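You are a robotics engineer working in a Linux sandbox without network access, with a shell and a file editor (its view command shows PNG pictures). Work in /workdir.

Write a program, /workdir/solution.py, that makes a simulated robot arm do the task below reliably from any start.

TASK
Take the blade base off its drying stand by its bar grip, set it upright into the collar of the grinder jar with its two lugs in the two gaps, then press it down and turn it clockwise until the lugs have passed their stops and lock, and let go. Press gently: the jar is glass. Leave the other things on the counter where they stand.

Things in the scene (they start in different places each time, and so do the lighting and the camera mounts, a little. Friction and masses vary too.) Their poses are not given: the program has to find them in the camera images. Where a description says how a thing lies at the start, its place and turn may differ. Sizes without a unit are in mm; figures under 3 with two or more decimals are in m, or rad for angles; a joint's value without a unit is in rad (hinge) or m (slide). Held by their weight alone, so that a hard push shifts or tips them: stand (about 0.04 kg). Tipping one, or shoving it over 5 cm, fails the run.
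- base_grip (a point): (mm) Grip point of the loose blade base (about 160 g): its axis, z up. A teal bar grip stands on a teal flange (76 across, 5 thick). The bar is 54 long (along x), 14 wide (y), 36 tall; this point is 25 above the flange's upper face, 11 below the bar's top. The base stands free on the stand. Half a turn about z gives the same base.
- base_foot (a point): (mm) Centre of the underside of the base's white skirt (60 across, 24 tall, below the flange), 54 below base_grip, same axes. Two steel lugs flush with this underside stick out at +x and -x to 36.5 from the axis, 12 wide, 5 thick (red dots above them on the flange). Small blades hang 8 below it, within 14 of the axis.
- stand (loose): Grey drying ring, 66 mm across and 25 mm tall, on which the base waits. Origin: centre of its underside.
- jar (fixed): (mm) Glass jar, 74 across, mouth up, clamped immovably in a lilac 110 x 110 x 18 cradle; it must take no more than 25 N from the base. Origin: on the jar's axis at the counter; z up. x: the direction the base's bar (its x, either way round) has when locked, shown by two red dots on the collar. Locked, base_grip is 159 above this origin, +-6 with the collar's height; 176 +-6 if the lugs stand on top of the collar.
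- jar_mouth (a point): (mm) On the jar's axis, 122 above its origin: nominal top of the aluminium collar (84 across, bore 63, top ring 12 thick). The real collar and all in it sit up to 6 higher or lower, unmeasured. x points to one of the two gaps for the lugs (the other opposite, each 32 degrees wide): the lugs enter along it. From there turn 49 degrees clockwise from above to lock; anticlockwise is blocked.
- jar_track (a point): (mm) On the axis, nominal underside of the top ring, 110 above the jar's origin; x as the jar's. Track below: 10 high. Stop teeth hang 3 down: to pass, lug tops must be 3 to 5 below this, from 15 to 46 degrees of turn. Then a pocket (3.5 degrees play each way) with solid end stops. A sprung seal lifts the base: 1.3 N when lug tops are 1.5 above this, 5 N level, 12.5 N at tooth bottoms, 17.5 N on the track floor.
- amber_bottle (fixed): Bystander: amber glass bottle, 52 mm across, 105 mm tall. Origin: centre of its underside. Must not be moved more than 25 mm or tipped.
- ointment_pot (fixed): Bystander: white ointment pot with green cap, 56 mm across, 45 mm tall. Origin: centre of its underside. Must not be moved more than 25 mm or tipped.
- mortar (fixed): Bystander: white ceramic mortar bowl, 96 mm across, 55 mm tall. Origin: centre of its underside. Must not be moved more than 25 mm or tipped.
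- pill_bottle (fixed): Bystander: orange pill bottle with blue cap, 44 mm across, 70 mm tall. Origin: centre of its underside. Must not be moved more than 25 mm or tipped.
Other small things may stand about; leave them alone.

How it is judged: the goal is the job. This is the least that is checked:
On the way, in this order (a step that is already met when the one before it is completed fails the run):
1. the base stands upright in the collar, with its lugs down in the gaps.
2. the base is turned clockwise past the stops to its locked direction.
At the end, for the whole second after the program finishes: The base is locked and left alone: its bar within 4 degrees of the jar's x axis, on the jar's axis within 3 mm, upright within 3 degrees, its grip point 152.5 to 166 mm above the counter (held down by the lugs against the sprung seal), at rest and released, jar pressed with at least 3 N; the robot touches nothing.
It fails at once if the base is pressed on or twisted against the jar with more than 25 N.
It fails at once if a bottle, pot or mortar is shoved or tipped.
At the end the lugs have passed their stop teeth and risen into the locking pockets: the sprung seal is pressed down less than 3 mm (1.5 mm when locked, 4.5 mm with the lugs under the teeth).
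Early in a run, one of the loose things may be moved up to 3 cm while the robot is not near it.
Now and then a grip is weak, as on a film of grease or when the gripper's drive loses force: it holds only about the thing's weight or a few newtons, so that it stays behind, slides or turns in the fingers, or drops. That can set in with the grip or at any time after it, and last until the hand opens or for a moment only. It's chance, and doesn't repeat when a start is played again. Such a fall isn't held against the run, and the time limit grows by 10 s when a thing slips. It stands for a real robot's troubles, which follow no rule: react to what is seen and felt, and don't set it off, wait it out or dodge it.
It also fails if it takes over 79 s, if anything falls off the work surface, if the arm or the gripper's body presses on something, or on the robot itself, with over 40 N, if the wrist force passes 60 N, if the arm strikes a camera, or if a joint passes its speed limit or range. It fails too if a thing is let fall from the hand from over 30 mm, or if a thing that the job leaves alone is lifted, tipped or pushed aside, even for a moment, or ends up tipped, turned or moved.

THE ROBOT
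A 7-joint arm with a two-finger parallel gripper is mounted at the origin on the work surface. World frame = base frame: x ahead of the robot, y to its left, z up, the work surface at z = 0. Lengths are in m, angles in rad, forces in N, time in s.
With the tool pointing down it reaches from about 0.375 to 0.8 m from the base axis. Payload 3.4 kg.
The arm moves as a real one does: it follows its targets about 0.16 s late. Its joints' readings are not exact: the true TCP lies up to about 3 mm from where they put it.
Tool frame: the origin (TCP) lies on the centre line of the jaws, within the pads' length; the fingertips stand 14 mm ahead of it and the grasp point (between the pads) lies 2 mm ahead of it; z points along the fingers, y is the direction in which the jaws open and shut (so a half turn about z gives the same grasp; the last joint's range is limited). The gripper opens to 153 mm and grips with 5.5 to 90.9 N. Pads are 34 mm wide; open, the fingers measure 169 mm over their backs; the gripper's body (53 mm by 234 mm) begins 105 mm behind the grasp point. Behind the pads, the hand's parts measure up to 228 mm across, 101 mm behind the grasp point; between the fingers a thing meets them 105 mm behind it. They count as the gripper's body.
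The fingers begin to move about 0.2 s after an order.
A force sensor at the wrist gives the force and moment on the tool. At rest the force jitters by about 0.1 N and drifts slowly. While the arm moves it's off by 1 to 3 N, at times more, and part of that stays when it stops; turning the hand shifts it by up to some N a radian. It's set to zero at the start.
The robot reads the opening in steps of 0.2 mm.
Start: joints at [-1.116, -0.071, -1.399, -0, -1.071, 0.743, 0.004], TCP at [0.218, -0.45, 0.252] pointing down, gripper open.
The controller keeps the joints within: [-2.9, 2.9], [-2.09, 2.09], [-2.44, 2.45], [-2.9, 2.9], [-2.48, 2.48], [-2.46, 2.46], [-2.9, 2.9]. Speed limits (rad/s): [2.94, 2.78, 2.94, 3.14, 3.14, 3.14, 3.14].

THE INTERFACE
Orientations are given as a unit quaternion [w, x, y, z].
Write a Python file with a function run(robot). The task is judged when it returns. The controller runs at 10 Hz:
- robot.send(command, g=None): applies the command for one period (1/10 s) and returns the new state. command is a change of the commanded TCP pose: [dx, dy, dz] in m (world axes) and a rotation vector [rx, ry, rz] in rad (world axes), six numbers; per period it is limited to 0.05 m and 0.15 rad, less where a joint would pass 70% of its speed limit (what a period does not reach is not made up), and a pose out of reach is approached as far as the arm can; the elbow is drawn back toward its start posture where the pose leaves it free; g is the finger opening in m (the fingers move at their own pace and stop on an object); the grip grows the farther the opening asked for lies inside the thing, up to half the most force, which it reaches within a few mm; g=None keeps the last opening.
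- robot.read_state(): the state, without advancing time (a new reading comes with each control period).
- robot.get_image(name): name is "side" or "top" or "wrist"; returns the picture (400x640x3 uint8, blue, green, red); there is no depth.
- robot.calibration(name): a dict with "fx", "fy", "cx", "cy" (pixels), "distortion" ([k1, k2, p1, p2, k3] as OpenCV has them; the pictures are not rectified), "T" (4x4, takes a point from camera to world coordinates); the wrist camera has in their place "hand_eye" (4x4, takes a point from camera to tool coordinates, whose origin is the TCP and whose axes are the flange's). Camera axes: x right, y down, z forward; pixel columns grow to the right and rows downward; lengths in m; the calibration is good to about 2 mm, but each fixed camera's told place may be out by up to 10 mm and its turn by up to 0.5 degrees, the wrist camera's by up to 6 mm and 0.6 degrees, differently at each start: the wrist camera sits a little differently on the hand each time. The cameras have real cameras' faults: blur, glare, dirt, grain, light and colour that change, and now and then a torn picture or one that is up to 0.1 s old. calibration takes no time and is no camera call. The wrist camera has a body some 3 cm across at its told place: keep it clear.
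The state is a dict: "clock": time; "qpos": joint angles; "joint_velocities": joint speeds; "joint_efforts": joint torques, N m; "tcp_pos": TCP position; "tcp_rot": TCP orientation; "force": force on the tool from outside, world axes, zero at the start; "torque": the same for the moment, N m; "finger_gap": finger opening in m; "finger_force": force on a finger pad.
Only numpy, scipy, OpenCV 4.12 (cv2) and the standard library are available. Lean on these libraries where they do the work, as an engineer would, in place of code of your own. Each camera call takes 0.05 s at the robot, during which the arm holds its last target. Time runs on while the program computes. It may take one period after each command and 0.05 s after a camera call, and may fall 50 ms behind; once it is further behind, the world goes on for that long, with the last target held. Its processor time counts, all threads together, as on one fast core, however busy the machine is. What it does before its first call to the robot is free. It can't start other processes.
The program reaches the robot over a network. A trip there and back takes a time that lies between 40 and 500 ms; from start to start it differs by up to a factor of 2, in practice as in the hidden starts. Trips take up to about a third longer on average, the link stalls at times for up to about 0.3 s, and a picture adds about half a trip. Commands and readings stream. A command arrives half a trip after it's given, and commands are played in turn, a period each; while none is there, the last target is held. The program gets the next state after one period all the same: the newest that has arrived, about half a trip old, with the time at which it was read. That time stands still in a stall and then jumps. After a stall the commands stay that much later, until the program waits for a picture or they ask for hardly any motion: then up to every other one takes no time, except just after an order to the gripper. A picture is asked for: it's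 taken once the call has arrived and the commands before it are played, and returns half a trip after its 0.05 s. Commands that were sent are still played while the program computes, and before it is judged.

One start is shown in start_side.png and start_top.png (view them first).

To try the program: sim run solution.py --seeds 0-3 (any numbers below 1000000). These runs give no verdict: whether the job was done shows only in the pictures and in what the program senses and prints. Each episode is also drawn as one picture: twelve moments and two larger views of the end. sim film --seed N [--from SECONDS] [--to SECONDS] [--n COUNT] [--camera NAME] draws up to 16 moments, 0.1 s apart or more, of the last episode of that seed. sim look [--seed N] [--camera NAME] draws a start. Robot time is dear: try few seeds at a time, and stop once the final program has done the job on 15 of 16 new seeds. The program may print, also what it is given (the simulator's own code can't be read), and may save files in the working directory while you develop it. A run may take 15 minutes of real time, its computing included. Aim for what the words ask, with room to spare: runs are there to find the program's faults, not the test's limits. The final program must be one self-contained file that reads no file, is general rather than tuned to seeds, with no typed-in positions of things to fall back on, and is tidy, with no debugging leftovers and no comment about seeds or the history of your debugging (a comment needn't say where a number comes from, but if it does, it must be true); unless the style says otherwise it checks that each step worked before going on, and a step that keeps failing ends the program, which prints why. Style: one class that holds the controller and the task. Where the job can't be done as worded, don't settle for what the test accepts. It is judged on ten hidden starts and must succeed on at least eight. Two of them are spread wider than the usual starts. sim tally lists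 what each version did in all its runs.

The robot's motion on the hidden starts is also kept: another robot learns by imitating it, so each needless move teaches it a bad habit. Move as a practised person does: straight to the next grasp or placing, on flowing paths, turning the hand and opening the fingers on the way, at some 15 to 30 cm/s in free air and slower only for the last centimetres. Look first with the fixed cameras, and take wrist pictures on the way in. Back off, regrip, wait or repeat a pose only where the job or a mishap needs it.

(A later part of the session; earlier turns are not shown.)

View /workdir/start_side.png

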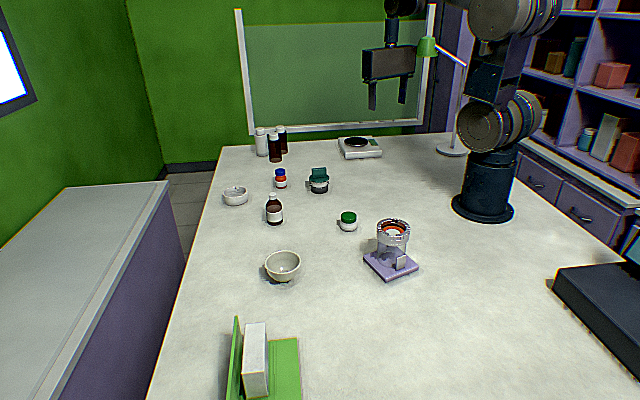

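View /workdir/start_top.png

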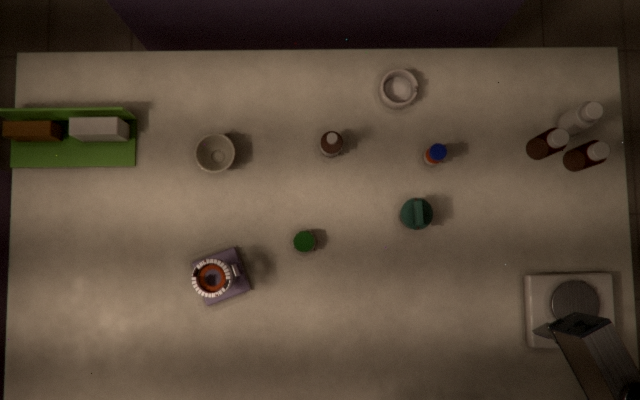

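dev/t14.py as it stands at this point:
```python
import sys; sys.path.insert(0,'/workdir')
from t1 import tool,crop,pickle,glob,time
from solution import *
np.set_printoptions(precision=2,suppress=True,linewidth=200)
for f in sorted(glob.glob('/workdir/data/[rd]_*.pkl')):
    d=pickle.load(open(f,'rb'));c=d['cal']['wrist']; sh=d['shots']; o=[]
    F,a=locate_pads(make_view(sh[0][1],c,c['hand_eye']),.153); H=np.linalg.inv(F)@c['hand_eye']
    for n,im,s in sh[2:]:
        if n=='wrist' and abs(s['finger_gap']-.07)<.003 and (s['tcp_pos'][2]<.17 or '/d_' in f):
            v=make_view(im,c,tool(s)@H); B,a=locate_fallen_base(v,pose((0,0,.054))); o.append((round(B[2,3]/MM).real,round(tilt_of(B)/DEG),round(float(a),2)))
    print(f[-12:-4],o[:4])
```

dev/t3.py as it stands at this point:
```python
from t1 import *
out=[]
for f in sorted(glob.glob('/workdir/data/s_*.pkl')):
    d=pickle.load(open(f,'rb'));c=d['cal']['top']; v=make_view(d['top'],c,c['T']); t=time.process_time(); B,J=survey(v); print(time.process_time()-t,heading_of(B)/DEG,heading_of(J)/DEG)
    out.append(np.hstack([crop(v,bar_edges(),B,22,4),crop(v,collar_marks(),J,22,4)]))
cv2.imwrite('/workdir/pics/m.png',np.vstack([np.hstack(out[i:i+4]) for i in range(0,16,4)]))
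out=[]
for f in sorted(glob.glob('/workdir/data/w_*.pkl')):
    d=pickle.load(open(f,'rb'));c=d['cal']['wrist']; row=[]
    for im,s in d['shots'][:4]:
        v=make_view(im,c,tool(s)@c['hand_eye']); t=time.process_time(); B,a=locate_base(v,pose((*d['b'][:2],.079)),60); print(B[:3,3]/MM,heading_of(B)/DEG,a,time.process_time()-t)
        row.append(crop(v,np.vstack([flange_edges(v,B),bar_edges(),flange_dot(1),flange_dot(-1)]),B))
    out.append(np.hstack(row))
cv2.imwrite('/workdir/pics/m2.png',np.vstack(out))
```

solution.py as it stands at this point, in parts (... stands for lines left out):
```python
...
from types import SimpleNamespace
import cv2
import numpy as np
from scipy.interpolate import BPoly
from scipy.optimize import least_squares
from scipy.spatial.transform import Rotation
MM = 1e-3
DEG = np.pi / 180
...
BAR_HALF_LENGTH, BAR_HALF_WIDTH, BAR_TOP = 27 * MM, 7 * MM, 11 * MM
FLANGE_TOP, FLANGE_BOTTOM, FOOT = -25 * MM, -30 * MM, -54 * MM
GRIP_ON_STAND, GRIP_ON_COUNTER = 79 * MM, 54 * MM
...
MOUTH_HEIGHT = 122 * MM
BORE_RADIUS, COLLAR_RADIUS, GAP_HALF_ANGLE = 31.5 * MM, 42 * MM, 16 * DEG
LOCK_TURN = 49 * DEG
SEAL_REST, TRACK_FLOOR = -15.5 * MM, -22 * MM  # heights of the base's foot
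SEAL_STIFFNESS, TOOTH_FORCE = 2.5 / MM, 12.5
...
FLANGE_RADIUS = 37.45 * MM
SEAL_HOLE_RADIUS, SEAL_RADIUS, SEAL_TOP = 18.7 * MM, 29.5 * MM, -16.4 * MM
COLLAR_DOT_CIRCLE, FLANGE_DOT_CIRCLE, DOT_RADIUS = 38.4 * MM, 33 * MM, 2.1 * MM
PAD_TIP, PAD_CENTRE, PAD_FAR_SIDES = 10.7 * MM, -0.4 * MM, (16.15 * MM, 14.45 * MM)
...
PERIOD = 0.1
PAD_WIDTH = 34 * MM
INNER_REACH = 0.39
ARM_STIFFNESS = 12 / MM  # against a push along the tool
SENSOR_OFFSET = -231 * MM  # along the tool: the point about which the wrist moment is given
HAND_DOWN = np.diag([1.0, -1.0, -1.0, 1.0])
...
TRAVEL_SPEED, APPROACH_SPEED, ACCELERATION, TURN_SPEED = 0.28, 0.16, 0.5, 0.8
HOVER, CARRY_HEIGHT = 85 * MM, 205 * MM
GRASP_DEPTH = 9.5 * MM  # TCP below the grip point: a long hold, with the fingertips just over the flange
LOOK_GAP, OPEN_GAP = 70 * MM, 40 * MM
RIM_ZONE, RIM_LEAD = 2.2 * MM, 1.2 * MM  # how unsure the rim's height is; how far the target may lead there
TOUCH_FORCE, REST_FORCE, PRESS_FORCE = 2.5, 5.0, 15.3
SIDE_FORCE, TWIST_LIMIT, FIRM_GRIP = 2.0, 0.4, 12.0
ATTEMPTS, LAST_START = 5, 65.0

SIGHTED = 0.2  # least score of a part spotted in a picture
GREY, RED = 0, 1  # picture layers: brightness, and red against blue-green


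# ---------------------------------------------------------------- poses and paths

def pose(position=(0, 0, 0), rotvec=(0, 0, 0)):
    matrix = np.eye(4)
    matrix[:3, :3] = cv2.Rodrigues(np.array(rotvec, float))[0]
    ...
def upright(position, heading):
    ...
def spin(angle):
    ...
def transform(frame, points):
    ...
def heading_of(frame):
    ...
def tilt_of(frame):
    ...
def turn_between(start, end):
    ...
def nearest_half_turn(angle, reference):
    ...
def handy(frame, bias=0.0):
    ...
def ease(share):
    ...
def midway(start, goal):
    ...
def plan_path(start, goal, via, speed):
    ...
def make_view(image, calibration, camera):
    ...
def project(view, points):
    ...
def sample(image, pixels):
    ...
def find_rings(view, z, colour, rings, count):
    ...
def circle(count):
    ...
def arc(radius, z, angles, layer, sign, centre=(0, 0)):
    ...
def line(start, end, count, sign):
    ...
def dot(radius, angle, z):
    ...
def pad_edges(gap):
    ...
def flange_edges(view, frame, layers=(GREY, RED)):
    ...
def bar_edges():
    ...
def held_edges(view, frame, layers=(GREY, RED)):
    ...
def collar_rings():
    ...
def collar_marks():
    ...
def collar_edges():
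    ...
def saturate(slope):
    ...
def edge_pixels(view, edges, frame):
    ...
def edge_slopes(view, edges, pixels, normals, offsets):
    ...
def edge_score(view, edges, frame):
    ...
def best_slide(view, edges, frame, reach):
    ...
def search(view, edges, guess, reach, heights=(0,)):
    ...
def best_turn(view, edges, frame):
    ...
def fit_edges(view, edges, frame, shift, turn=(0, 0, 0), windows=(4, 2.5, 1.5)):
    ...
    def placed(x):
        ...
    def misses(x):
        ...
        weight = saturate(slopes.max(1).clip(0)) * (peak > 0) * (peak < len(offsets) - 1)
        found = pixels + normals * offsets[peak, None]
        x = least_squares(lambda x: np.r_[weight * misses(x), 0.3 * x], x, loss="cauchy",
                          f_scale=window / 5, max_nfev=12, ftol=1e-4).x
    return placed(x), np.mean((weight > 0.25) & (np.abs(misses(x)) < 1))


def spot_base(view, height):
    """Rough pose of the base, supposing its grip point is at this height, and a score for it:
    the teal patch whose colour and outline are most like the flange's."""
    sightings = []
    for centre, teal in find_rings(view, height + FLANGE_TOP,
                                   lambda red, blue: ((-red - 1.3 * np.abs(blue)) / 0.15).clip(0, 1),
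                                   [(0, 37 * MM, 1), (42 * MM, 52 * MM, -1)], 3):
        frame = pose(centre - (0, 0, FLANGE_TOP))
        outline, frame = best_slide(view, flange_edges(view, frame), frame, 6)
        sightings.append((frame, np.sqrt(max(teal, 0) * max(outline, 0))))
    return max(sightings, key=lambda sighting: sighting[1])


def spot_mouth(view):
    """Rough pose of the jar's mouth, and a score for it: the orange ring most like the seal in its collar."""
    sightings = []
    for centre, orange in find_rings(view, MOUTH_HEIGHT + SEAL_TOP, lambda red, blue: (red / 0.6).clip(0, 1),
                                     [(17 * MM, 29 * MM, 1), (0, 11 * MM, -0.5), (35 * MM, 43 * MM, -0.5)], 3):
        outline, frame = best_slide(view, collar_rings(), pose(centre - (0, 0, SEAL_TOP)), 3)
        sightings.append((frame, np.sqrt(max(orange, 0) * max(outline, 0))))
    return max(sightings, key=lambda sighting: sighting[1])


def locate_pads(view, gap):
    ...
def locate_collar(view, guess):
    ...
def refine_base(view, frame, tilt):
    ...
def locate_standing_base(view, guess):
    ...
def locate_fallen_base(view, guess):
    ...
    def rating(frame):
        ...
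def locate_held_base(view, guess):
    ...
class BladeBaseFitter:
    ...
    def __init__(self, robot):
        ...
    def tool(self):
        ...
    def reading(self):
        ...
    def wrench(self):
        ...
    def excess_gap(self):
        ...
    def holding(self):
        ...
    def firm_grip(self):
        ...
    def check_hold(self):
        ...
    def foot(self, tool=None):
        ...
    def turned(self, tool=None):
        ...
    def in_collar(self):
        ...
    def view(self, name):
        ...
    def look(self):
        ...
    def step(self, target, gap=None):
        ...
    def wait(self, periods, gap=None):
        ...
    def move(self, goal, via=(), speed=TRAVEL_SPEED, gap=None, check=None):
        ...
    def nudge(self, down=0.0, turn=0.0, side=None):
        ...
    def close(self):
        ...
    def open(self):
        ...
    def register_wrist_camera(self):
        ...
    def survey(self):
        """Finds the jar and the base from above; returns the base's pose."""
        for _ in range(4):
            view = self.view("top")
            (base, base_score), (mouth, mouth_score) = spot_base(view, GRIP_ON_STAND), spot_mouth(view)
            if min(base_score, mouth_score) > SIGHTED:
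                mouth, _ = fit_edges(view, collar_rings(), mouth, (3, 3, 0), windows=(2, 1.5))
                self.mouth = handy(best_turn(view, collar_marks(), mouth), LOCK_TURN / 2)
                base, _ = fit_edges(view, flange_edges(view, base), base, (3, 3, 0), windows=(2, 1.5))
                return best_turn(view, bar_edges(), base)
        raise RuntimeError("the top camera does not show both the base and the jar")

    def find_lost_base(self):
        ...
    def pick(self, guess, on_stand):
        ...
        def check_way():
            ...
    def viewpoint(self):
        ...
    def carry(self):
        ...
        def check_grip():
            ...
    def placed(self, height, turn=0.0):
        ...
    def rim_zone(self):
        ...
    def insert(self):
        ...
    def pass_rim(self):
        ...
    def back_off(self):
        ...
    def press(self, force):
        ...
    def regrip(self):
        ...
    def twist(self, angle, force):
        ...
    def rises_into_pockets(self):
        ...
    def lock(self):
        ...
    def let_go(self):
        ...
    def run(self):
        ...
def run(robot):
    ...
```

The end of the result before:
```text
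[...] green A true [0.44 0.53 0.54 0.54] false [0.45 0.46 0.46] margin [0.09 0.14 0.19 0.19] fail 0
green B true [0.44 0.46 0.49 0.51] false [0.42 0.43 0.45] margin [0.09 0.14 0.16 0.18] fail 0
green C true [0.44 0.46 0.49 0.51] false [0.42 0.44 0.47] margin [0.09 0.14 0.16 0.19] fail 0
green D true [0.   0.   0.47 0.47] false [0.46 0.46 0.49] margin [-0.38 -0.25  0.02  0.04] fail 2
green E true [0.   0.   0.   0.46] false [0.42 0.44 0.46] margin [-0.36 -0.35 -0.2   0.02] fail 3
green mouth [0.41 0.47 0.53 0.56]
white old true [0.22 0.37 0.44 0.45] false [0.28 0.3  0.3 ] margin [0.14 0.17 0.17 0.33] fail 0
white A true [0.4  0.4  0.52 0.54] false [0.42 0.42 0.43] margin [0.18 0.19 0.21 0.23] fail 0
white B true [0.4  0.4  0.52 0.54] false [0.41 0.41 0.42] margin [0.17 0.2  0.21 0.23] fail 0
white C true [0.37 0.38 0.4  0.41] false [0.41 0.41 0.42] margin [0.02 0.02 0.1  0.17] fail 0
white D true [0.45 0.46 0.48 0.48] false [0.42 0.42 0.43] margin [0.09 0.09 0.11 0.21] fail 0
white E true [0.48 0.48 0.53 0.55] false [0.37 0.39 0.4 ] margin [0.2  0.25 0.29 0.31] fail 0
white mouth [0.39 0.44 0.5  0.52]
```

```bash
cd /workdir/dev && python3 - <<'E'
s=open('t19.py').read()
a=s.index("V={"); b=s.index("def veil")
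s=s[:a]+'''import inspect,solution
src=inspect.getsource(find_rings).replace("colour(red - green, blue - green)","colour(red - green, blue - green, green)"); exec(src)
V={'B':lambda r,b,g:((-r-2*(np.abs(b)-0.2).clip(0))/0.15).clip(0,1),
 'F':lambda r,b,g:((-r-0.15*g.clip(-.6,0)-2*(np.abs(b)-0.2).clip(0))/0.25).clip(0,1),
 'G':lambda r,b,g:((-r-0.3*g.clip(-.6,0)-2*(np.abs(b)-0.2).clip(0))/0.3).clip(0,1),
 'H':lambda r,b,g:((-r-0.3*g.clip(-.6,0)-3*(np.abs(b)-0.2).clip(0))/0.4).clip(0,1),
 'I':lambda r,b,g:((-r-0.2*g-3*(np.abs(b)-0.2).clip(0))/0.3).clip(0,1),
}
'''+s[b:]
open('t20.py','w').write(s)
E
python3 t20.py | grep -v mouth
```

```text
none B true [0.44 0.46 0.55 0.6 ] false [0.38 0.4  0.41] margin [0.26 0.28 0.31 0.32] fail 0
none F true [0.45 0.47 0.56 0.56] false [0.39 0.41 0.42] margin [0.14 0.23 0.3  0.3 ] fail 0
none G true [0.47 0.5  0.55 0.57] false [0.4  0.42 0.45] margin [0.1  0.18 0.25 0.26] fail 0
none H true [0.41 0.43 0.5  0.52] false [0.33 0.4  0.41] margin [0.1  0.21 0.22 0.29] fail 0
none I true [0.43 0.47 0.56 0.57] false [0.34 0.41 0.43] margin [0.13 0.23 0.24 0.28] fail 0
red B true [0.2  0.3  0.31 0.44] false [0.3  0.31 0.34] margin [0.18 0.19 0.2  0.21] fail 1
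red F true [0.   0.35 0.37 0.46] false [0.26 0.33 0.35] margin [-0.14  0.17  0.19  0.25] fail 1
red G true [0.   0.39 0.42 0.48] false [0.29 0.38 0.4 ] margin [-0.19  0.09  0.2   0.25] fail 1
red H true [0.   0.34 0.36 0.42] false [0.25 0.32 0.33] margin [-0.12  0.11  0.17  0.21] fail 1
red I true [0.   0.34 0.37 0.45] false [0.25 0.33 0.34] margin [-0.16  0.14  0.2   0.24] fail 1
red2 B true [0. 0. 0. 0.] false [0.28 0.28 0.31] margin [-0.12 -0.08 -0.08 -0.05] fail 5
red2 F true [0.   0.26 0.27 0.3 ] false [0.25 0.25 0.27] margin [-0.02  0.11  0.14  0.16] fail 1
red2 G true [0.   0.   0.32 0.35] false [0.25 0.31 0.32] margin [-0.25 -0.08  0.1   0.15] fail 2
red2 H true [0.   0.   0.28 0.31] false [0.2  0.23 0.25] margin [-0.2  -0.07  0.13  0.15] fail 2
red2 I true [0.   0.27 0.29 0.3 ] false [0.2  0.22 0.25] margin [-0.05  0.15  0.18  0.19] fail 1
blue B true [0.5  0.51 0.57 0.58] false [0.46 0.47 0.49] margin [0.17 0.19 0.21 0.21] fail 0
blue F true [0.5  0.51 0.55 0.58] false [0.48 0.48 0.5 ] margin [0.12 0.12 0.14 0.15] fail 0
blue G true [0.51 0.52 0.53 0.53] false [0.49 0.5  0.51] margin [0.03 0.08 0.08 0.13] fail 0
blue H true [0.46 0.46 0.51 0.53] false [0.47 0.47 0.47] margin [0.08 0.11 0.12 0.12] fail 0
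blue I true [0.51 0.53 0.55 0.55] false [0.47 0.47 0.48] margin [0.11 0.11 0.11 0.12] fail 0
green B true [0.44 0.46 0.49 0.51] false [0.42 0.43 0.45] margin [0.09 0.14 0.16 0.18] fail 0
green F true [0.   0.45 0.48 0.49] false [0.39 0.43 0.46] margin [-0.26  0.08  0.14  0.16] fail 1
green G true [0.   0.46 0.46 0.48] false [0.43 0.44 0.47] margin [-0.27  0.05  0.08  0.12] fail 1
green H true [0.   0.39 0.43 0.46] false [0.38 0.38 0.4 ] margin [-0.19  0.13  0.14  0.15] fail 1
green I true [0.   0.42 0.45 0.47] false [0.39 0.39 0.43] margin [-0.2   0.11  0.11  0.15] fail 1
white B true [0.4  0.4  0.52 0.54] false [0.41 0.41 0.42] margin [0.17 0.2  0.21 0.23] fail 0
white F true [0.4  0.41 0.48 0.51] false [0.41 0.41 0.42] margin [0.09 0.14 0.15 0.2 ] fail 0
white G true [0.44 0.44 0.48 0.52] false [0.42 0.44 0.44] margin [0.07 0.12 0.15 0.17] fail 0
white H true [0.38 0.38 0.41 0.45] false [0.33 0.36 0.37] margin [0.04 0.1  0.19 0.19] fail 0
white I true [0.4  0.41 0.45 0.49] false [0.35 0.36 0.39] margin [0.06 0.13 0.21 0.25] fail 0
```

```bash
cd /workdir && cp solution.py dev/prev.py && python3 - <<'E'
s=open('solution.py').read()
old='''    sightings = []
    for centre, teal in find_rings(view, height + FLANGE_TOP,
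                                   lambda red, blue: ((-red - 1.3 * np.abs(blue)) / 0.15).clip(0, 1),
                                   [(0, 37 * MM, 1), (42 * MM, 52 * MM, -1)], 3):
'''
new='''    def colour(red, blue):
        """Less red than green, and blue near green, with leeway for tinted glare."""
        return ((-red - 2 * (np.abs(blue) - 0.2).clip(0)) / 0.15).clip(0, 1)

    sightings = []
    for centre, teal in find_rings(view, height + FLANGE_TOP, colour, [(0, 37 * MM, 1), (42 * MM, 52 * MM, -1)], 4):
'''
assert old in s
open('solution.py','w').write(s.replace(old,new))
E
awk 'length>120' solution.py; cd dev; cat > t21.py <<'E'
import sys,glob,pickle; sys.path.insert(0,'/workdir')
import solution as N, prev as O, numpy as np
from scipy.spatial.transform import Rotation
np.set_printoptions(precision=3,suppress=True)
n=bad=0
for f in sorted(glob.glob('/workdir/data/[rd]_*.pkl')):
    d=pickle.load(open(f,'rb'))
    for i,(name,im,st) in enumerate(d['shots']):
        if i<2 or st['finger_gap']<.03: continue
        c=d['cal'][name]
        T=c['T'] if name!='wrist' else N.pose(st['tcp_pos'],Rotation.from_quat(st['tcp_rot'],scalar_first=True).as_rotvec())@c['hand_eye']
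        v=N.make_view(im,c,T); (a,sa),(b,sb)=O.spot_base(v,.054),N.spot_base(v,.054); n+=1
        if np.linalg.norm(a[:2,3]-b[:2,3])>.01 or sb<.3: print(f[-12:],i,name,a[:2,3],round(sa,2),b[:2,3],round(sb,2))
print(n)
E
python3 t21.py; cd ..; sim run solution.py --seeds 110
```

```text
d_418372.pkl 3 wrist [ 0.534 -0.037] 0.24 [ 0.534 -0.037] 0.24
d_418372.pkl 4 top [0.48  0.042] 0.33 [ 0.54  -0.019] 0.35
d_418372.pkl 6 wrist [0.48  0.022] 0.19 [ 0.434 -0.433] 0.24
d_421422.pkl 4 top [0.563 0.132] 0.35 [0.291 0.036] 0.46
d_426587.pkl 4 top [0.508 0.02 ] 0.41 [0.415 0.056] 0.44
d_431225.pkl 3 wrist [0.575 0.112] 0.21 [ 0.493 -0.001] 0.23
d_431225.pkl 4 top [0.405 0.238] 0.13 [0.531 0.237] 0.39
d_431225.pkl 6 wrist [0.525 0.149] 0.35 [ 0.477 -0.017] 0.3
d_444273.pkl 3 wrist [ 0.398 -0.043] 0.2 [ 0.721 -0.345] 0.24
d_444273.pkl 6 wrist [ 0.409 -0.047] 0.18 [ 0.721 -0.342] 0.26
d_450663.pkl 3 wrist [ 0.382 -0.05 ] 0.24 [ 0.468 -0.006] 0.31
d_450663.pkl 4 top [ 0.384 -0.043] 0.33 [ 0.327 -0.401] 0.44
d_450663.pkl 6 wrist [ 0.378 -0.487] 0.22 [ 0.468 -0.006] 0.31
r_411610.pkl 4 wrist [ 0.508 -0.071] 0.19 [ 0.476 -0.124] 0.24
r_413349.pkl 4 wrist [ 0.45  -0.074] 0.3 [ 0.428 -0.059] 0.34
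r_415359.pkl 2 wrist [ 0.491 -0.206] 0.38 [0.37  0.115] 0.28
r_423746.pkl 4 wrist [ 0.512 -0.202] 0.31 [0.484 0.03 ] 0.35
r_427338.pkl 3 wrist [0.467 0.194] 0.13 [0.506 0.001] 0.2
r_427338.pkl 6 wrist [0.471 0.187] 0.26 [0.469 0.188] 0.25
r_427338.pkl 7 wrist [0.47  0.187] 0.25 [0.468 0.191] 0.22
r_427338.pkl 8 wrist [0.47  0.187] 0.26 [0.469 0.189] 0.24
r_427338.pkl 9 top [0.573 0.256] 0.26 [0.52  0.019] 0.37
r_427338.pkl 11 wrist [0.469 0.188] 0.24 [0.467 0.19 ] 0.22
r_427338.pkl 12 wrist [0.469 0.188] 0.25 [0.651 0.156] 0.22
r_427338.pkl 13 wrist [0.468 0.189] 0.23 [0.462 0.194] 0.22
r_427338.pkl 14 top [0.573 0.255] 0.31 [0.512 0.026] 0.35
r_427338.pkl 16 wrist [0.469 0.189] 0.23 [0.469 0.189] 0.24
r_427338.pkl 17 wrist [0.469 0.189] 0.23 [0.469 0.189] 0.23
r_427338.pkl 18 wrist [0.47  0.187] 0.25 [0.469 0.189] 0.23
r_427338.pkl 21 wrist [0.47  0.187] 0.26 [0.462 0.194] 0.21
r_427338.pkl 22 wrist [0.47  0.187] 0.25 [0.469 0.188] 0.25
r_433942.pkl 4 wrist [0.48  0.084] 0.37 [ 0.577 -0.034] 0.36
r_439095.pkl 4 wrist [ 0.468 -0.004] 0.36 [0.403 0.137] 0.34
r_439575.pkl 3 wrist [ 0.512 -0.034] 0.29 [ 0.649 -0.11 ] 0.39
r_439575.pkl 4 top [0.584 0.004] 0.23 [ 0.507 -0.012] 0.32
r_439575.pkl 9 top [0.714 0.117] 0.23 [0.53  0.105] 0.36
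r_439575.pkl 14 top [0.713 0.119] 0.14 [0.53  0.107] 0.44
r_439575.pkl 18 wrist [0.592 0.094] 0.33 [0.593 0.096] 0.29
r_439575.pkl 19 top [0.689 0.122] 0.19 [0.533 0.109] 0.44
r_445604.pkl 4 wrist [0.357 0.132] 0.34 [0.49  0.029] 0.38
154
seed 110: ran (18.27 s, 0.14 s of it while the program computed)
  peaks (forces smoothed over 0.04 s; joint_speed as a share of its limit): {'wrist_N': 14.05, 'joint_speed': 0.2}
  printed:
    The base is locked.
seed 110 drawn, picture: /workdir/pics/film_91_110.png
1 run
```

```bash
cd /workdir/dev; cat > t22.py <<'E'
import sys,glob,pickle,cv2; sys.path.insert(0,'/workdir')
import solution as N, prev as O, numpy as np
from scipy.spatial.transform import Rotation
np.set_printoptions(precision=2,suppress=True,linewidth=200)
def V(d,i):
    name,im,st=d['shots'][i]; c=d['cal'][name]
    T=c['T'] if name!='wrist' else N.pose(st['tcp_pos'],Rotation.from_quat(st['tcp_rot'],scalar_first=True).as_rotvec())@c['hand_eye']
    return N.make_view(im,c,T)
R=[]
for f in sorted(glob.glob('/workdir/data/r_*.pkl')):
    d=pickle.load(open(f,'rb'))
    if len(d['shots'])<3 or d['shots'][2][0]!='wrist': continue
    v=V(d,2); (a,sa),(b,sb)=O.spot_base(v,.079),N.spot_base(v,.079); R.append((sa,sb,np.linalg.norm(a[:2,3]-b[:2,3])))
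    if min(sa,sb)<.5: print(f[-12:],R[-1])
    if '415359' in f: cv2.imwrite('/workdir/pics/m.png',v.image)
print(np.sort(np.array(R),0).T)
for f in sorted(glob.glob('/workdir/data/d_*.pkl')):
    d=pickle.load(open(f,'rb')); print(f[-12:])
    for i in range(3,len(d['shots'])):
        v=V(d,i); (a,sa),(b,sb)=O.spot_base(v,.054),N.spot_base(v,.054); print('   ',d['shots'][i][0],a[:2,3],round(sa,2),b[:2,3],round(sb,2))
E
python3 t22.py
```

View /workdir/pics/m.png

```text
r_415359.pkl (np.float64(0.5347904785512564), np.float64(0.4898087169631749), np.float64(0.0))
[[0.53 0.54 0.58 0.62 0.64 0.64 0.68 0.68 0.69 0.69 0.69 0.7  0.7  0.7  0.7  0.71 0.71 0.71 0.71 0.72 0.72 0.72 0.72 0.73 0.73 0.73 0.73 0.74 0.74 0.74 0.74 0.75 0.75 0.76 0.76 0.77 0.77 0.77]
 [0.49 0.51 0.55 0.62 0.63 0.63 0.65 0.66 0.67 0.69 0.69 0.69 0.69 0.7  0.7  0.7  0.7  0.71 0.71 0.71 0.71 0.71 0.72 0.72 0.72 0.72 0.73 0.73 0.73 0.74 0.74 0.74 0.75 0.75 0.75 0.76 0.77 0.77]
 [0.   0.   0.   0.   0.   0.   0.   0.   0.   0.   0.   0.   0.   0.   0.   0.   0.   0.   0.   0.   0.   0.   0.   0.   0.   0.   0.   0.   0.   0.   0.   0.   0.   0.   0.   0.   0.   0.  ]]
d_418372.pkl
    wrist [ 0.53 -0.04] 0.24 [ 0.53 -0.04] 0.24
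    top [0.48 0.04] 0.33 [ 0.54 -0.02] 0.35
    side [0.58 0.02] 0.42 [0.58 0.02] 0.49
    wrist [0.48 0.02] 0.19 [ 0.43 -0.43] 0.24
d_421422.pkl
    wrist [0.56 0.13] 0.62 [0.56 0.13] 0.6
    top [0.56 0.13] 0.35 [0.29 0.04] 0.46
    side [0.57 0.13] 0.64 [0.57 0.13] 0.64
    wrist [0.56 0.13] 0.61 [0.56 0.13] 0.59
d_423322.pkl
    wrist [ 0.44 -0.14] 0.44 [ 0.44 -0.14] 0.43
    top [ 0.47 -0.29] 0.16 [ 0.47 -0.29] 0.42
    side [ 0.44 -0.17] 0.59 [ 0.44 -0.17] 0.58
    wrist [ 0.44 -0.14] 0.44 [ 0.44 -0.14] 0.43
d_426587.pkl
    wrist [0.5  0.03] 0.69 [0.5  0.03] 0.68
    top [0.51 0.02] 0.41 [0.41 0.06] 0.44
    side [0.5  0.06] 0.53 [0.5  0.07] 0.55
    wrist [0.5  0.03] 0.69 [0.5  0.03] 0.68
d_431225.pkl
    wrist [0.58 0.11] 0.21 [ 0.49 -0.  ] 0.23
    top [0.41 0.24] 0.13 [0.53 0.24] 0.39
    side [0.53 0.11] 0.37 [0.53 0.11] 0.39
    wrist [0.53 0.15] 0.35 [ 0.48 -0.02] 0.3
d_444273.pkl
    wrist [ 0.4  -0.04] 0.2 [ 0.72 -0.34] 0.24
    top [ 0.36 -0.18] 0.2 [ 0.36 -0.18] 0.46
    side [ 0.57 -0.28] 0.63 [ 0.57 -0.29] 0.61
    wrist [ 0.41 -0.05] 0.18 [ 0.72 -0.34] 0.26
d_447888.pkl
    wrist [ 0.43 -0.02] 0.69 [ 0.43 -0.02] 0.68
    top [ 0.43 -0.01] 0.76 [ 0.43 -0.01] 0.76
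    side [ 0.42 -0.02] 0.69 [ 0.42 -0.02] 0.66
    wrist [ 0.43 -0.02] 0.69 [ 0.43 -0.02] 0.68
d_450663.pkl
    wrist [ 0.38 -0.05] 0.24 [ 0.47 -0.01] 0.31
    top [ 0.38 -0.04] 0.33 [ 0.33 -0.4 ] 0.44
    side [ 0.39 -0.  ] 0.51 [ 0.39 -0.01] 0.49
    wrist [ 0.38 -0.49] 0.22 [ 0.47 -0.01] 0.31
```

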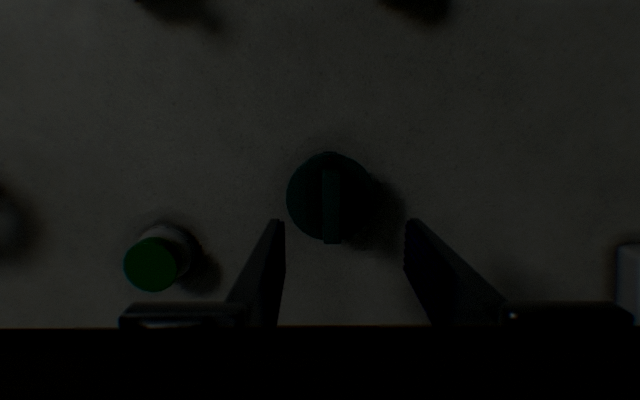

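```bash
cd /workdir && python3 - <<'E'
s=open('solution.py').read()
def rep(a,b):
    global s
    assert s.count(a)==1,a
    s=s.replace(a,b)
rep('def spot_base(view, height):','def spot_base(view, height, leeway=0.0):')
rep('''        """Less red than green, and blue near green, with leeway for tinted glare."""
        return ((-red - 2 * (np.abs(blue) - 0.2).clip(0)) / 0.15).clip(0, 1)''','''        """Less red than green, and blue as strong as green within the leeway."""
        return ((-red - 1.3 * (np.abs(blue) - leeway).clip(0)) / 0.15).clip(0, 1)''')
rep('''            (base, base_score), (mouth, mouth_score) = spot_base(view, GRIP_ON_STAND), spot_mouth(view)
''','''            base, base_score = spot_base(view, GRIP_ON_STAND, GLARE_TINT)
            mouth, mouth_score = spot_mouth(view)
''')
rep('''SIGHTED = 0.2  # least score of a part spotted in a picture
''','''SIGHTED = 0.2  # least score of a part spotted in a picture
GLARE_TINT = 0.18  # how far glare may shift the log ratio of blue to green on the base
''')
open('solution.py','w').write(s)
s=open('dev/t19.py').read()
a=s.index("V={"); b=s.index("def veil")
open('dev/t23.py','w').write(s[:a]+"V={l:(lambda r,b,l=l:((-r-1.3*(np.abs(b)-l).clip(0))/0.15).clip(0,1)) for l in (.15,.18,.22)}\n"+s[b:])
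E
cd dev; python3 t23.py | grep -v mouth; python3 t21.py | tail -25; awk 'length>120' ../solution.py
```

```text
none 0.15 true [0.43 0.46 0.55 0.59] false [0.43 0.43 0.43] margin [0.26 0.28 0.28 0.31] fail 0
none 0.18 true [0.44 0.46 0.55 0.6 ] false [0.43 0.44 0.45] margin [0.24 0.26 0.27 0.28] fail 0
none 0.22 true [0.44 0.46 0.55 0.6 ] false [0.43 0.45 0.45] margin [0.21 0.23 0.26 0.28] fail 0
red 0.15 true [0.   0.27 0.31 0.44] false [0.31 0.32 0.34] margin [-0.03  0.19  0.2   0.2 ] fail 1
red 0.18 true [0.25 0.29 0.31 0.44] false [0.33 0.36 0.37] margin [0.18 0.19 0.21 0.22] fail 0
red 0.22 true [0.3  0.31 0.34 0.44] false [0.37 0.39 0.4 ] margin [0.17 0.19 0.21 0.23] fail 0
red2 0.15 true [0. 0. 0. 0.] false [0.28 0.28 0.31] margin [-0.2  -0.12 -0.08 -0.07] fail 7
red2 0.18 true [0. 0. 0. 0.] false [0.28 0.28 0.31] margin [-0.12 -0.08 -0.07 -0.05] fail 5
red2 0.22 true [0. 0. 0. 0.] false [0.28 0.29 0.31] margin [-0.08 -0.08 -0.05 -0.03] fail 4
blue 0.15 true [0.5  0.51 0.57 0.57] false [0.46 0.47 0.49] margin [0.17 0.19 0.21 0.21] fail 0
blue 0.18 true [0.5  0.51 0.57 0.57] false [0.46 0.47 0.49] margin [0.17 0.2  0.21 0.21] fail 0
blue 0.22 true [0.5  0.51 0.57 0.58] false [0.46 0.47 0.49] margin [0.15 0.17 0.21 0.21] fail 0
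green 0.15 true [0.44 0.53 0.54 0.54] false [0.45 0.46 0.46] margin [0.09 0.14 0.19 0.19] fail 0
green 0.18 true [0.46 0.53 0.53 0.54] false [0.47 0.47 0.48] margin [0.09 0.14 0.14 0.15] fail 0
green 0.22 true [0.48 0.52 0.53 0.55] false [0.49 0.49 0.5 ] margin [0.09 0.09 0.1  0.12] fail 0
white 0.15 true [0.4  0.4  0.52 0.54] false [0.42 0.42 0.43] margin [0.18 0.19 0.21 0.23] fail 0
white 0.18 true [0.4  0.4  0.52 0.54] false [0.42 0.42 0.43] margin [0.14 0.19 0.21 0.22] fail 0
white 0.22 true [0.4  0.4  0.52 0.54] false [0.42 0.42 0.43] margin [0.11 0.19 0.19 0.21] fail 0
d_444273.pkl 4 top [ 0.358 -0.178] 0.2 [ 0.358 -0.178] 0.2
d_444273.pkl 6 wrist [ 0.409 -0.047] 0.18 [ 0.409 -0.047] 0.18
d_450663.pkl 3 wrist [ 0.382 -0.05 ] 0.24 [ 0.382 -0.05 ] 0.24
d_450663.pkl 6 wrist [ 0.378 -0.487] 0.22 [ 0.382 -0.05 ] 0.24
r_411610.pkl 4 wrist [ 0.508 -0.071] 0.19 [ 0.508 -0.071] 0.19
r_413349.pkl 4 wrist [ 0.45  -0.074] 0.3 [ 0.45  -0.074] 0.3
r_427338.pkl 3 wrist [0.467 0.194] 0.13 [0.467 0.194] 0.13
r_427338.pkl 6 wrist [0.471 0.187] 0.26 [0.471 0.187] 0.26
r_427338.pkl 7 wrist [0.47  0.187] 0.25 [0.47  0.187] 0.25
r_427338.pkl 8 wrist [0.47  0.187] 0.26 [0.47  0.187] 0.26
r_427338.pkl 9 top [0.573 0.256] 0.26 [0.573 0.256] 0.26
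r_427338.pkl 11 wrist [0.469 0.188] 0.24 [0.469 0.188] 0.24
r_427338.pkl 12 wrist [0.469 0.188] 0.25 [0.469 0.188] 0.25
r_427338.pkl 13 wrist [0.468 0.189] 0.23 [0.468 0.189] 0.23
r_427338.pkl 16 wrist [0.469 0.189] 0.23 [0.469 0.189] 0.23
r_427338.pkl 17 wrist [0.469 0.189] 0.23 [0.469 0.189] 0.23
r_427338.pkl 18 wrist [0.47  0.187] 0.25 [0.47  0.187] 0.25
r_427338.pkl 21 wrist [0.47  0.187] 0.26 [0.47  0.187] 0.26
r_427338.pkl 22 wrist [0.47  0.187] 0.25 [0.47  0.187] 0.25
r_439575.pkl 3 wrist [ 0.512 -0.034] 0.29 [ 0.512 -0.034] 0.29
r_439575.pkl 4 top [0.584 0.004] 0.23 [0.584 0.004] 0.23
r_439575.pkl 9 top [0.714 0.117] 0.23 [0.714 0.117] 0.23
r_439575.pkl 14 top [0.713 0.119] 0.14 [0.713 0.119] 0.14
r_439575.pkl 19 top [0.689 0.122] 0.19 [0.689 0.122] 0.19
154
```

```bash
cd /workdir && sim run solution.py --seeds 200-207 | sed 's/(forces.*limit)//'
```

```text
seed 200: ran (18.35 s, 0.18 s of it while the program computed)
  peaks : {'wrist_N': 14.42, 'joint_speed': 0.24}
  printed:
    The base is locked.
seed 201: ran (19.58 s, 0.17 s of it while the program computed)
  peaks : {'wrist_N': 13.62, 'joint_speed': 0.2}
  printed:
    The base is locked.
seed 202: ran (18.56 s, 0.17 s of it while the program computed)
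  peaks : {'wrist_N': 13.89, 'joint_speed': 0.42}
  printed:
    The base is locked.
seed 203: ran (17.55 s, 0.18 s of it while the program computed)
  peaks : {'wrist_N': 13.8, 'joint_speed': 0.21}
  printed:
    The base is locked.
seed 204: ran (17.48 s, 0.16 s of it while the program computed)
  peaks : {'wrist_N': 13.81, 'joint_speed': 0.22}
  printed:
    The base is locked.
seed 205: ran (18.77 s, 0.17 s of it while the program computed)
  peaks : {'wrist_N': 13.69, 'joint_speed': 0.22}
  printed:
    The base is locked.
seed 206: ran (18.8 s, 0.17 s of it while the program computed)
  peaks : {'wrist_N': 14.01, 'joint_speed': 0.23}
  printed:
    The base is locked.
seed 207: ran (18.51 s, 0.18 s of it while the program computed)
  peaks : {'wrist_N': 13.99, 'joint_speed': 0.21}
  printed:
    The base is locked.
seed 200 drawn, picture: /workdir/pics/film_99_200.png
seed 201 drawn, picture: /workdir/pics/film_99_201.png
seed 202 drawn, picture: /workdir/pics/film_99_202.png
seed 203 drawn, picture: /workdir/pics/film_99_203.png
seed 204 drawn, picture: /workdir/pics/film_99_204.png
seed 205 drawn, picture: /workdir/pics/film_99_205.png
seed 206 drawn, picture: /workdir/pics/film_99_206.png
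seed 207 drawn, picture: /workdir/pics/film_99_207.png
8 run
```

```bash
cd /workdir && sim run solution.py --seeds 208-215 | sed 's/(forces.*limit)//'
```

View /workdir/pics/film_99_200.png

```text
seed 208: ran (20.47 s, 0.18 s of it while the program computed)
  peaks : {'wrist_N': 13.99, 'joint_speed': 0.23}
  printed:
    The base is locked.
seed 209: ran (17.91 s, 0.17 s of it while the program computed)
  peaks : {'wrist_N': 14.15, 'joint_speed': 0.23}
  printed:
    The base is locked.
seed 210: ran (17.42 s, 0.17 s of it while the program computed)
  peaks : {'wrist_N': 13.6, 'joint_speed': 0.21}
  printed:
    The base is locked.
seed 211: ran (18.91 s, 0.17 s of it while the program computed)
  peaks : {'wrist_N': 14.1, 'joint_speed': 0.34}
  printed:
    The base is locked.
seed 212: ran (18.31 s, 0.17 s of it while the program computed)
  peaks : {'wrist_N': 14.7, 'joint_speed': 0.24}
  printed:
    The base is locked.
seed 213: ran (17.86 s, 0.18 s of it while the program computed)
  peaks : {'wrist_N': 14.47, 'joint_speed': 0.22}
  printed:
    The base is locked.
seed 214: ran (18.07 s, 0.17 s of it while the program computed)
  peaks : {'wrist_N': 15.07, 'joint_speed': 0.45}
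  printed:
    The base is locked.
seed 215: ran (17.7 s, 0.17 s of it while the program computed)
  peaks : {'wrist_N': 14.15, 'joint_speed': 0.28}
  printed:
    The base is locked.
seed 208 drawn, picture: /workdir/pics/film_107_208.png
seed 209 drawn, picture: /workdir/pics/film_107_209.png
seed 210 drawn, picture: /workdir/pics/film_107_210.png
seed 211 drawn, picture: /workdir/pics/film_107_211.png
seed 212 drawn, picture: /workdir/pics/film_107_212.png
seed 213 drawn, picture: /workdir/pics/film_107_213.png
seed 214 drawn, picture: /workdir/pics/film_107_214.png
seed 215 drawn, picture: /workdir/pics/film_107_215.png
8 run
```

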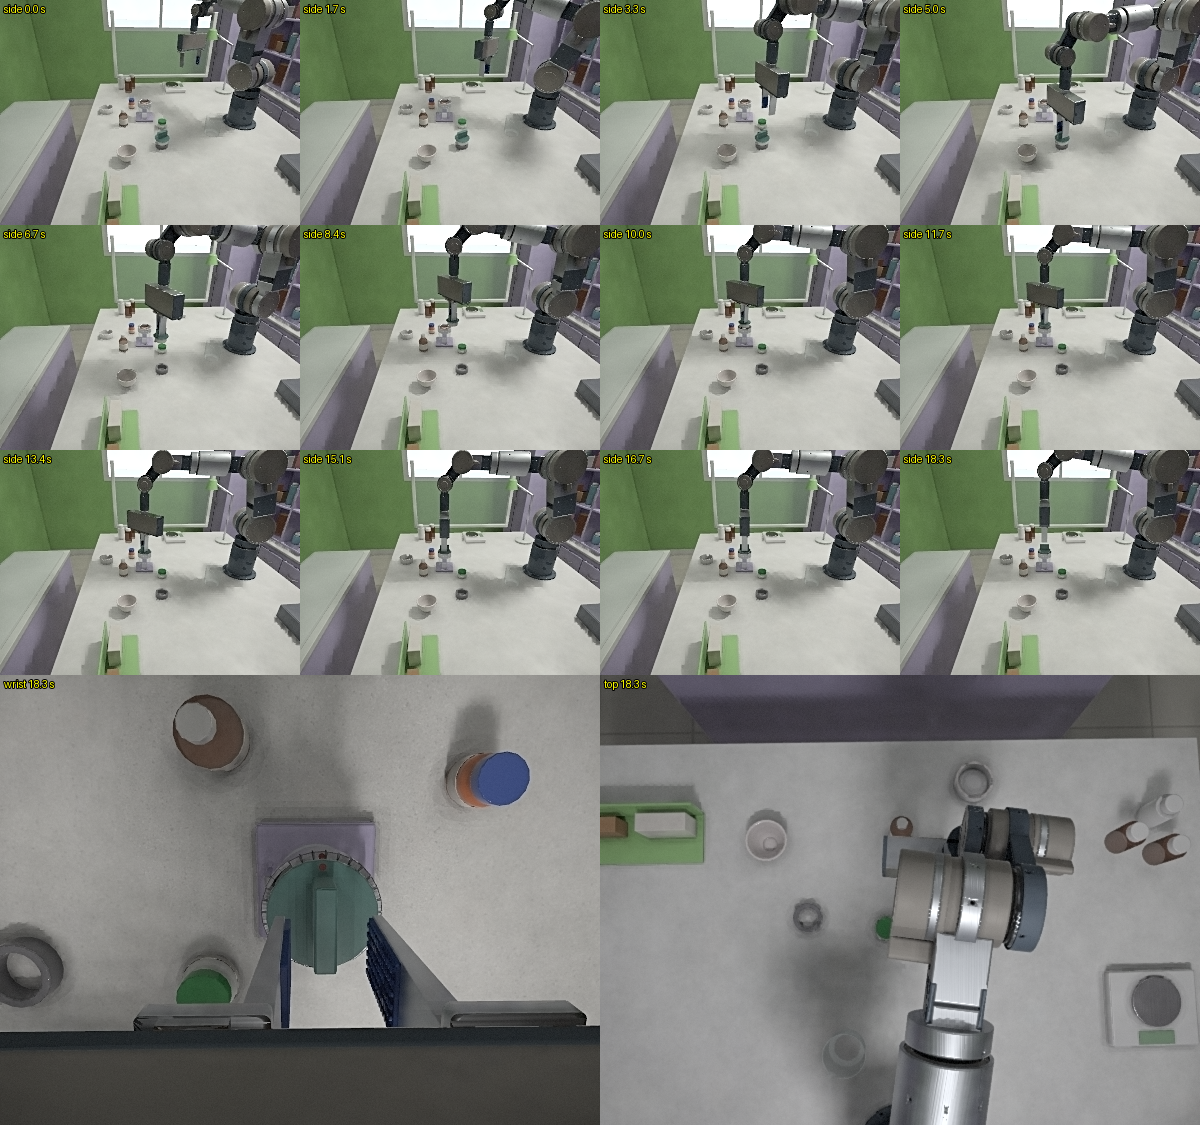

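```bash
cd /workdir && python3 - <<'E'
import cv2,glob,numpy as np
fs=sorted(glob.glob('pics/film_99_2*.png')+glob.glob('pics/film_107_2*.png'),key=lambda f:f[-7:])
a=[];b=[]
for f in fs:
    im=cv2.imread(f); c=cv2.resize(im[810:1000,225:415],(320,320),interpolation=cv2.INTER_CUBIC)
    c=(c*min(3,130/c.mean())).clip(0,255).astype(np.uint8); cv2.putText(c,f[-7:-4],(4,20),0,.7,(0,255,255),2); a.append(c)
    p=cv2.resize(np.hstack([im[70:200,80:240],im[520:650,980:1140]]),None,fx=1.4,fy=1.4); cv2.putText(p,f[-7:-4],(4,20),0,.6,(0,255,255),2); b.append(p)
g=lambda x:np.vstack([np.hstack(x[i:i+4]) for i in range(0,16,4)])
cv2.imwrite('pics/m.png',g(a)); cv2.imwrite('pics/m2.png',g(b))
E
sim tally | tail -15; grep -nE "seed|pickle|open\(['\"]" solution.py
```

View /workdir/pics/m.png

View /workdir/pics/m2.png

```text
versions 1-8: 50 runs
version 9, dev/x.py: 3 runs, on seeds 28-30; peak wrist force 14 N, highest fall 0 mm, largest shift of a thing to be left alone 0 mm
version 10, dev/x.py: 3 runs, on seeds 31-33; peak wrist force 61 N, highest fall 130 mm, largest shift of a thing to be left alone 26 mm
version 11, dev/x.py: 2 runs, on seeds 34-35; peak wrist force 15 N, highest fall 11 mm, largest shift of a thing to be left alone 0 mm
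version 12, dev/x.py: 2 runs, on seeds 36-37; peak wrist force 14 N, highest fall 2 mm, largest shift of a thing to be left alone 0 mm
version 13, dev/x.py: 8 runs, on seeds 38-45; peak wrist force 20 N, highest fall 0 mm, largest shift of a thing to be left alone 0 mm
version 14, dev/x.py: 2 runs, on seeds 46-47; peak wrist force 17 N, highest fall 0 mm, largest shift of a thing to be left alone 0 mm
version 15, dev/x.py: 2 runs, on seeds 48-49; peak wrist force 14 N, highest fall 20 mm, largest shift of a thing to be left alone 0 mm
version 16, dev/x.py: 1 runs, on seeds 31; peak wrist force 3 N, highest fall 112 mm, largest shift of a thing to be left alone 0 mm
version 17, solution.py: 16 runs, on seeds 100-115; peak wrist force 15 N, highest fall 0 mm, largest shift of a thing to be left alone 0 mm
version 18, dev/shots.py: 1 runs, on seeds 110; peak wrist force 0 N, highest fall 0 mm, largest shift of a thing to be left alone 0 mm
version 19, solution.py: 1 runs, on seeds 110; peak wrist force 14 N, highest fall 0 mm, largest shift of a thing to be left alone 0 mm
version 20, solution.py as it stands: 16 runs, on seeds 200-215; peak wrist force 15 N, highest fall 0 mm, largest shift of a thing to be left alone 0 mm
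```

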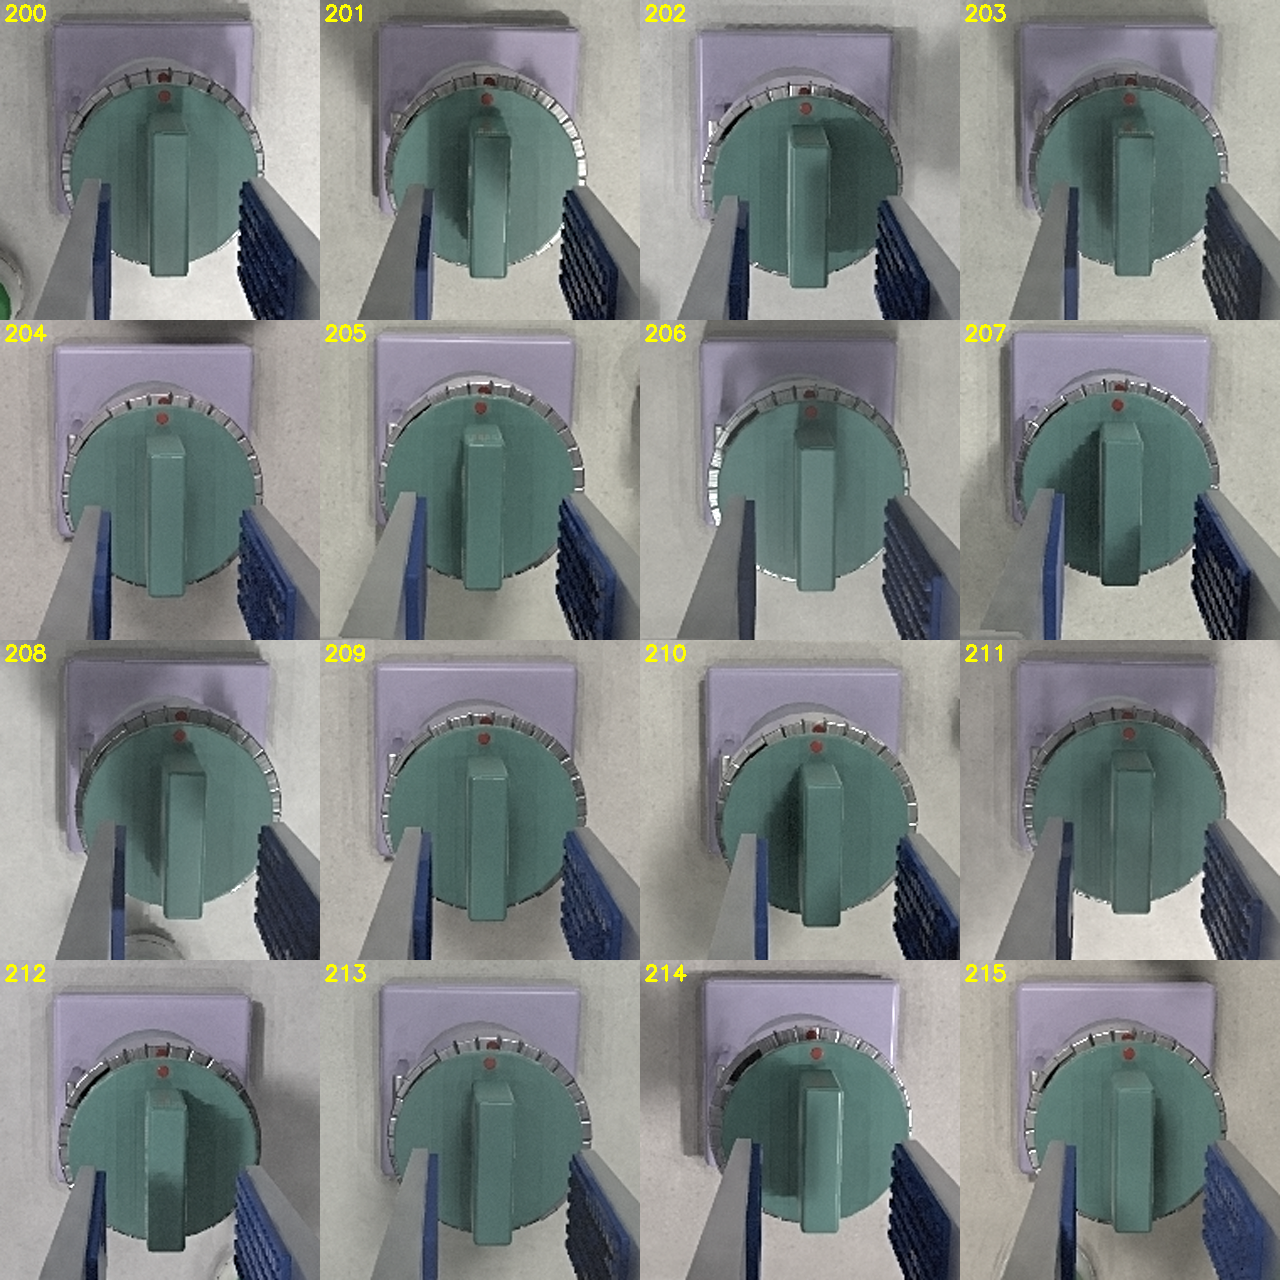

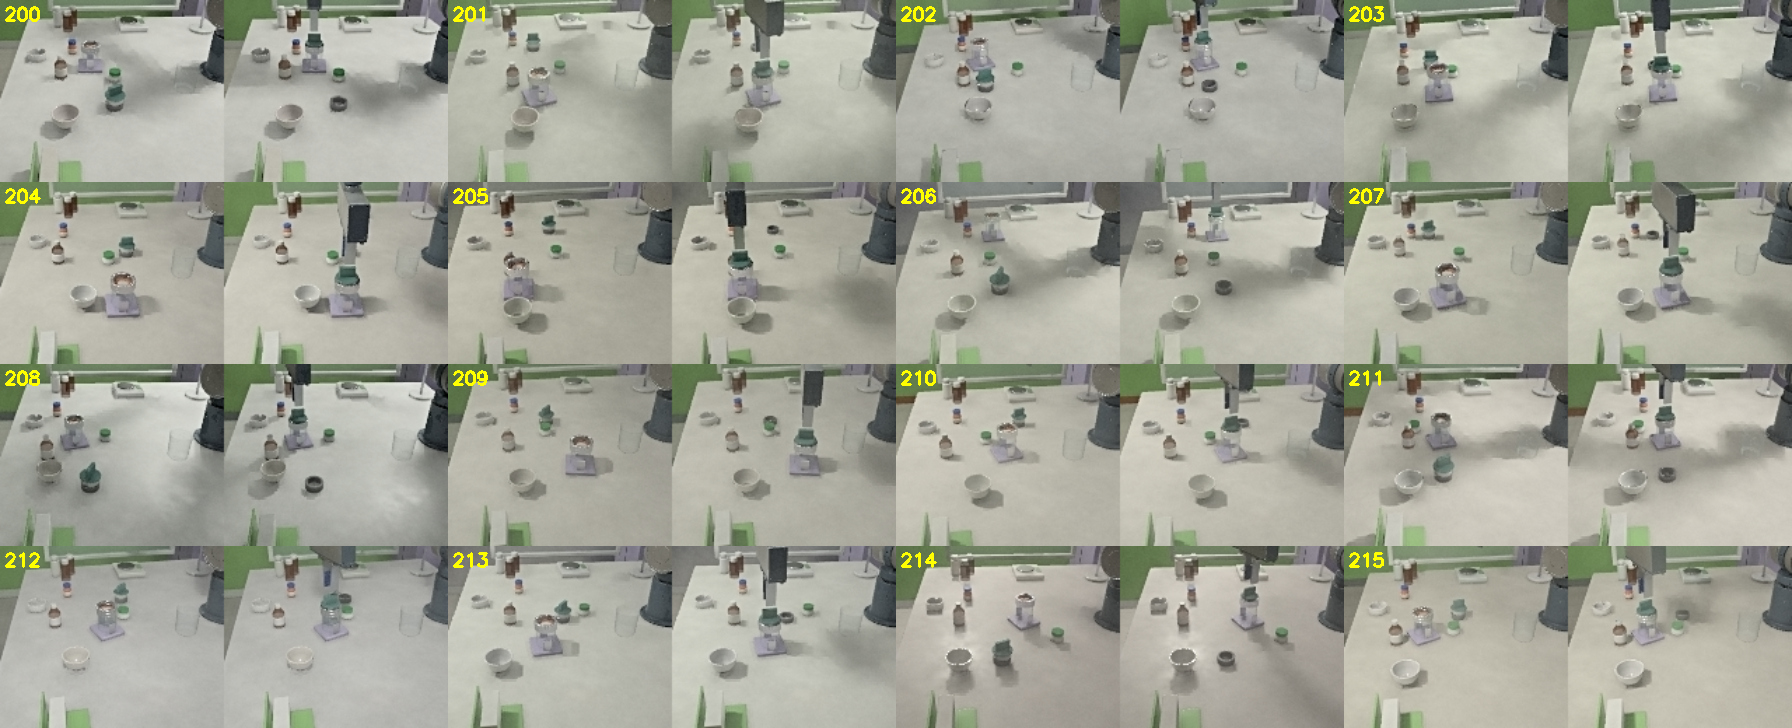

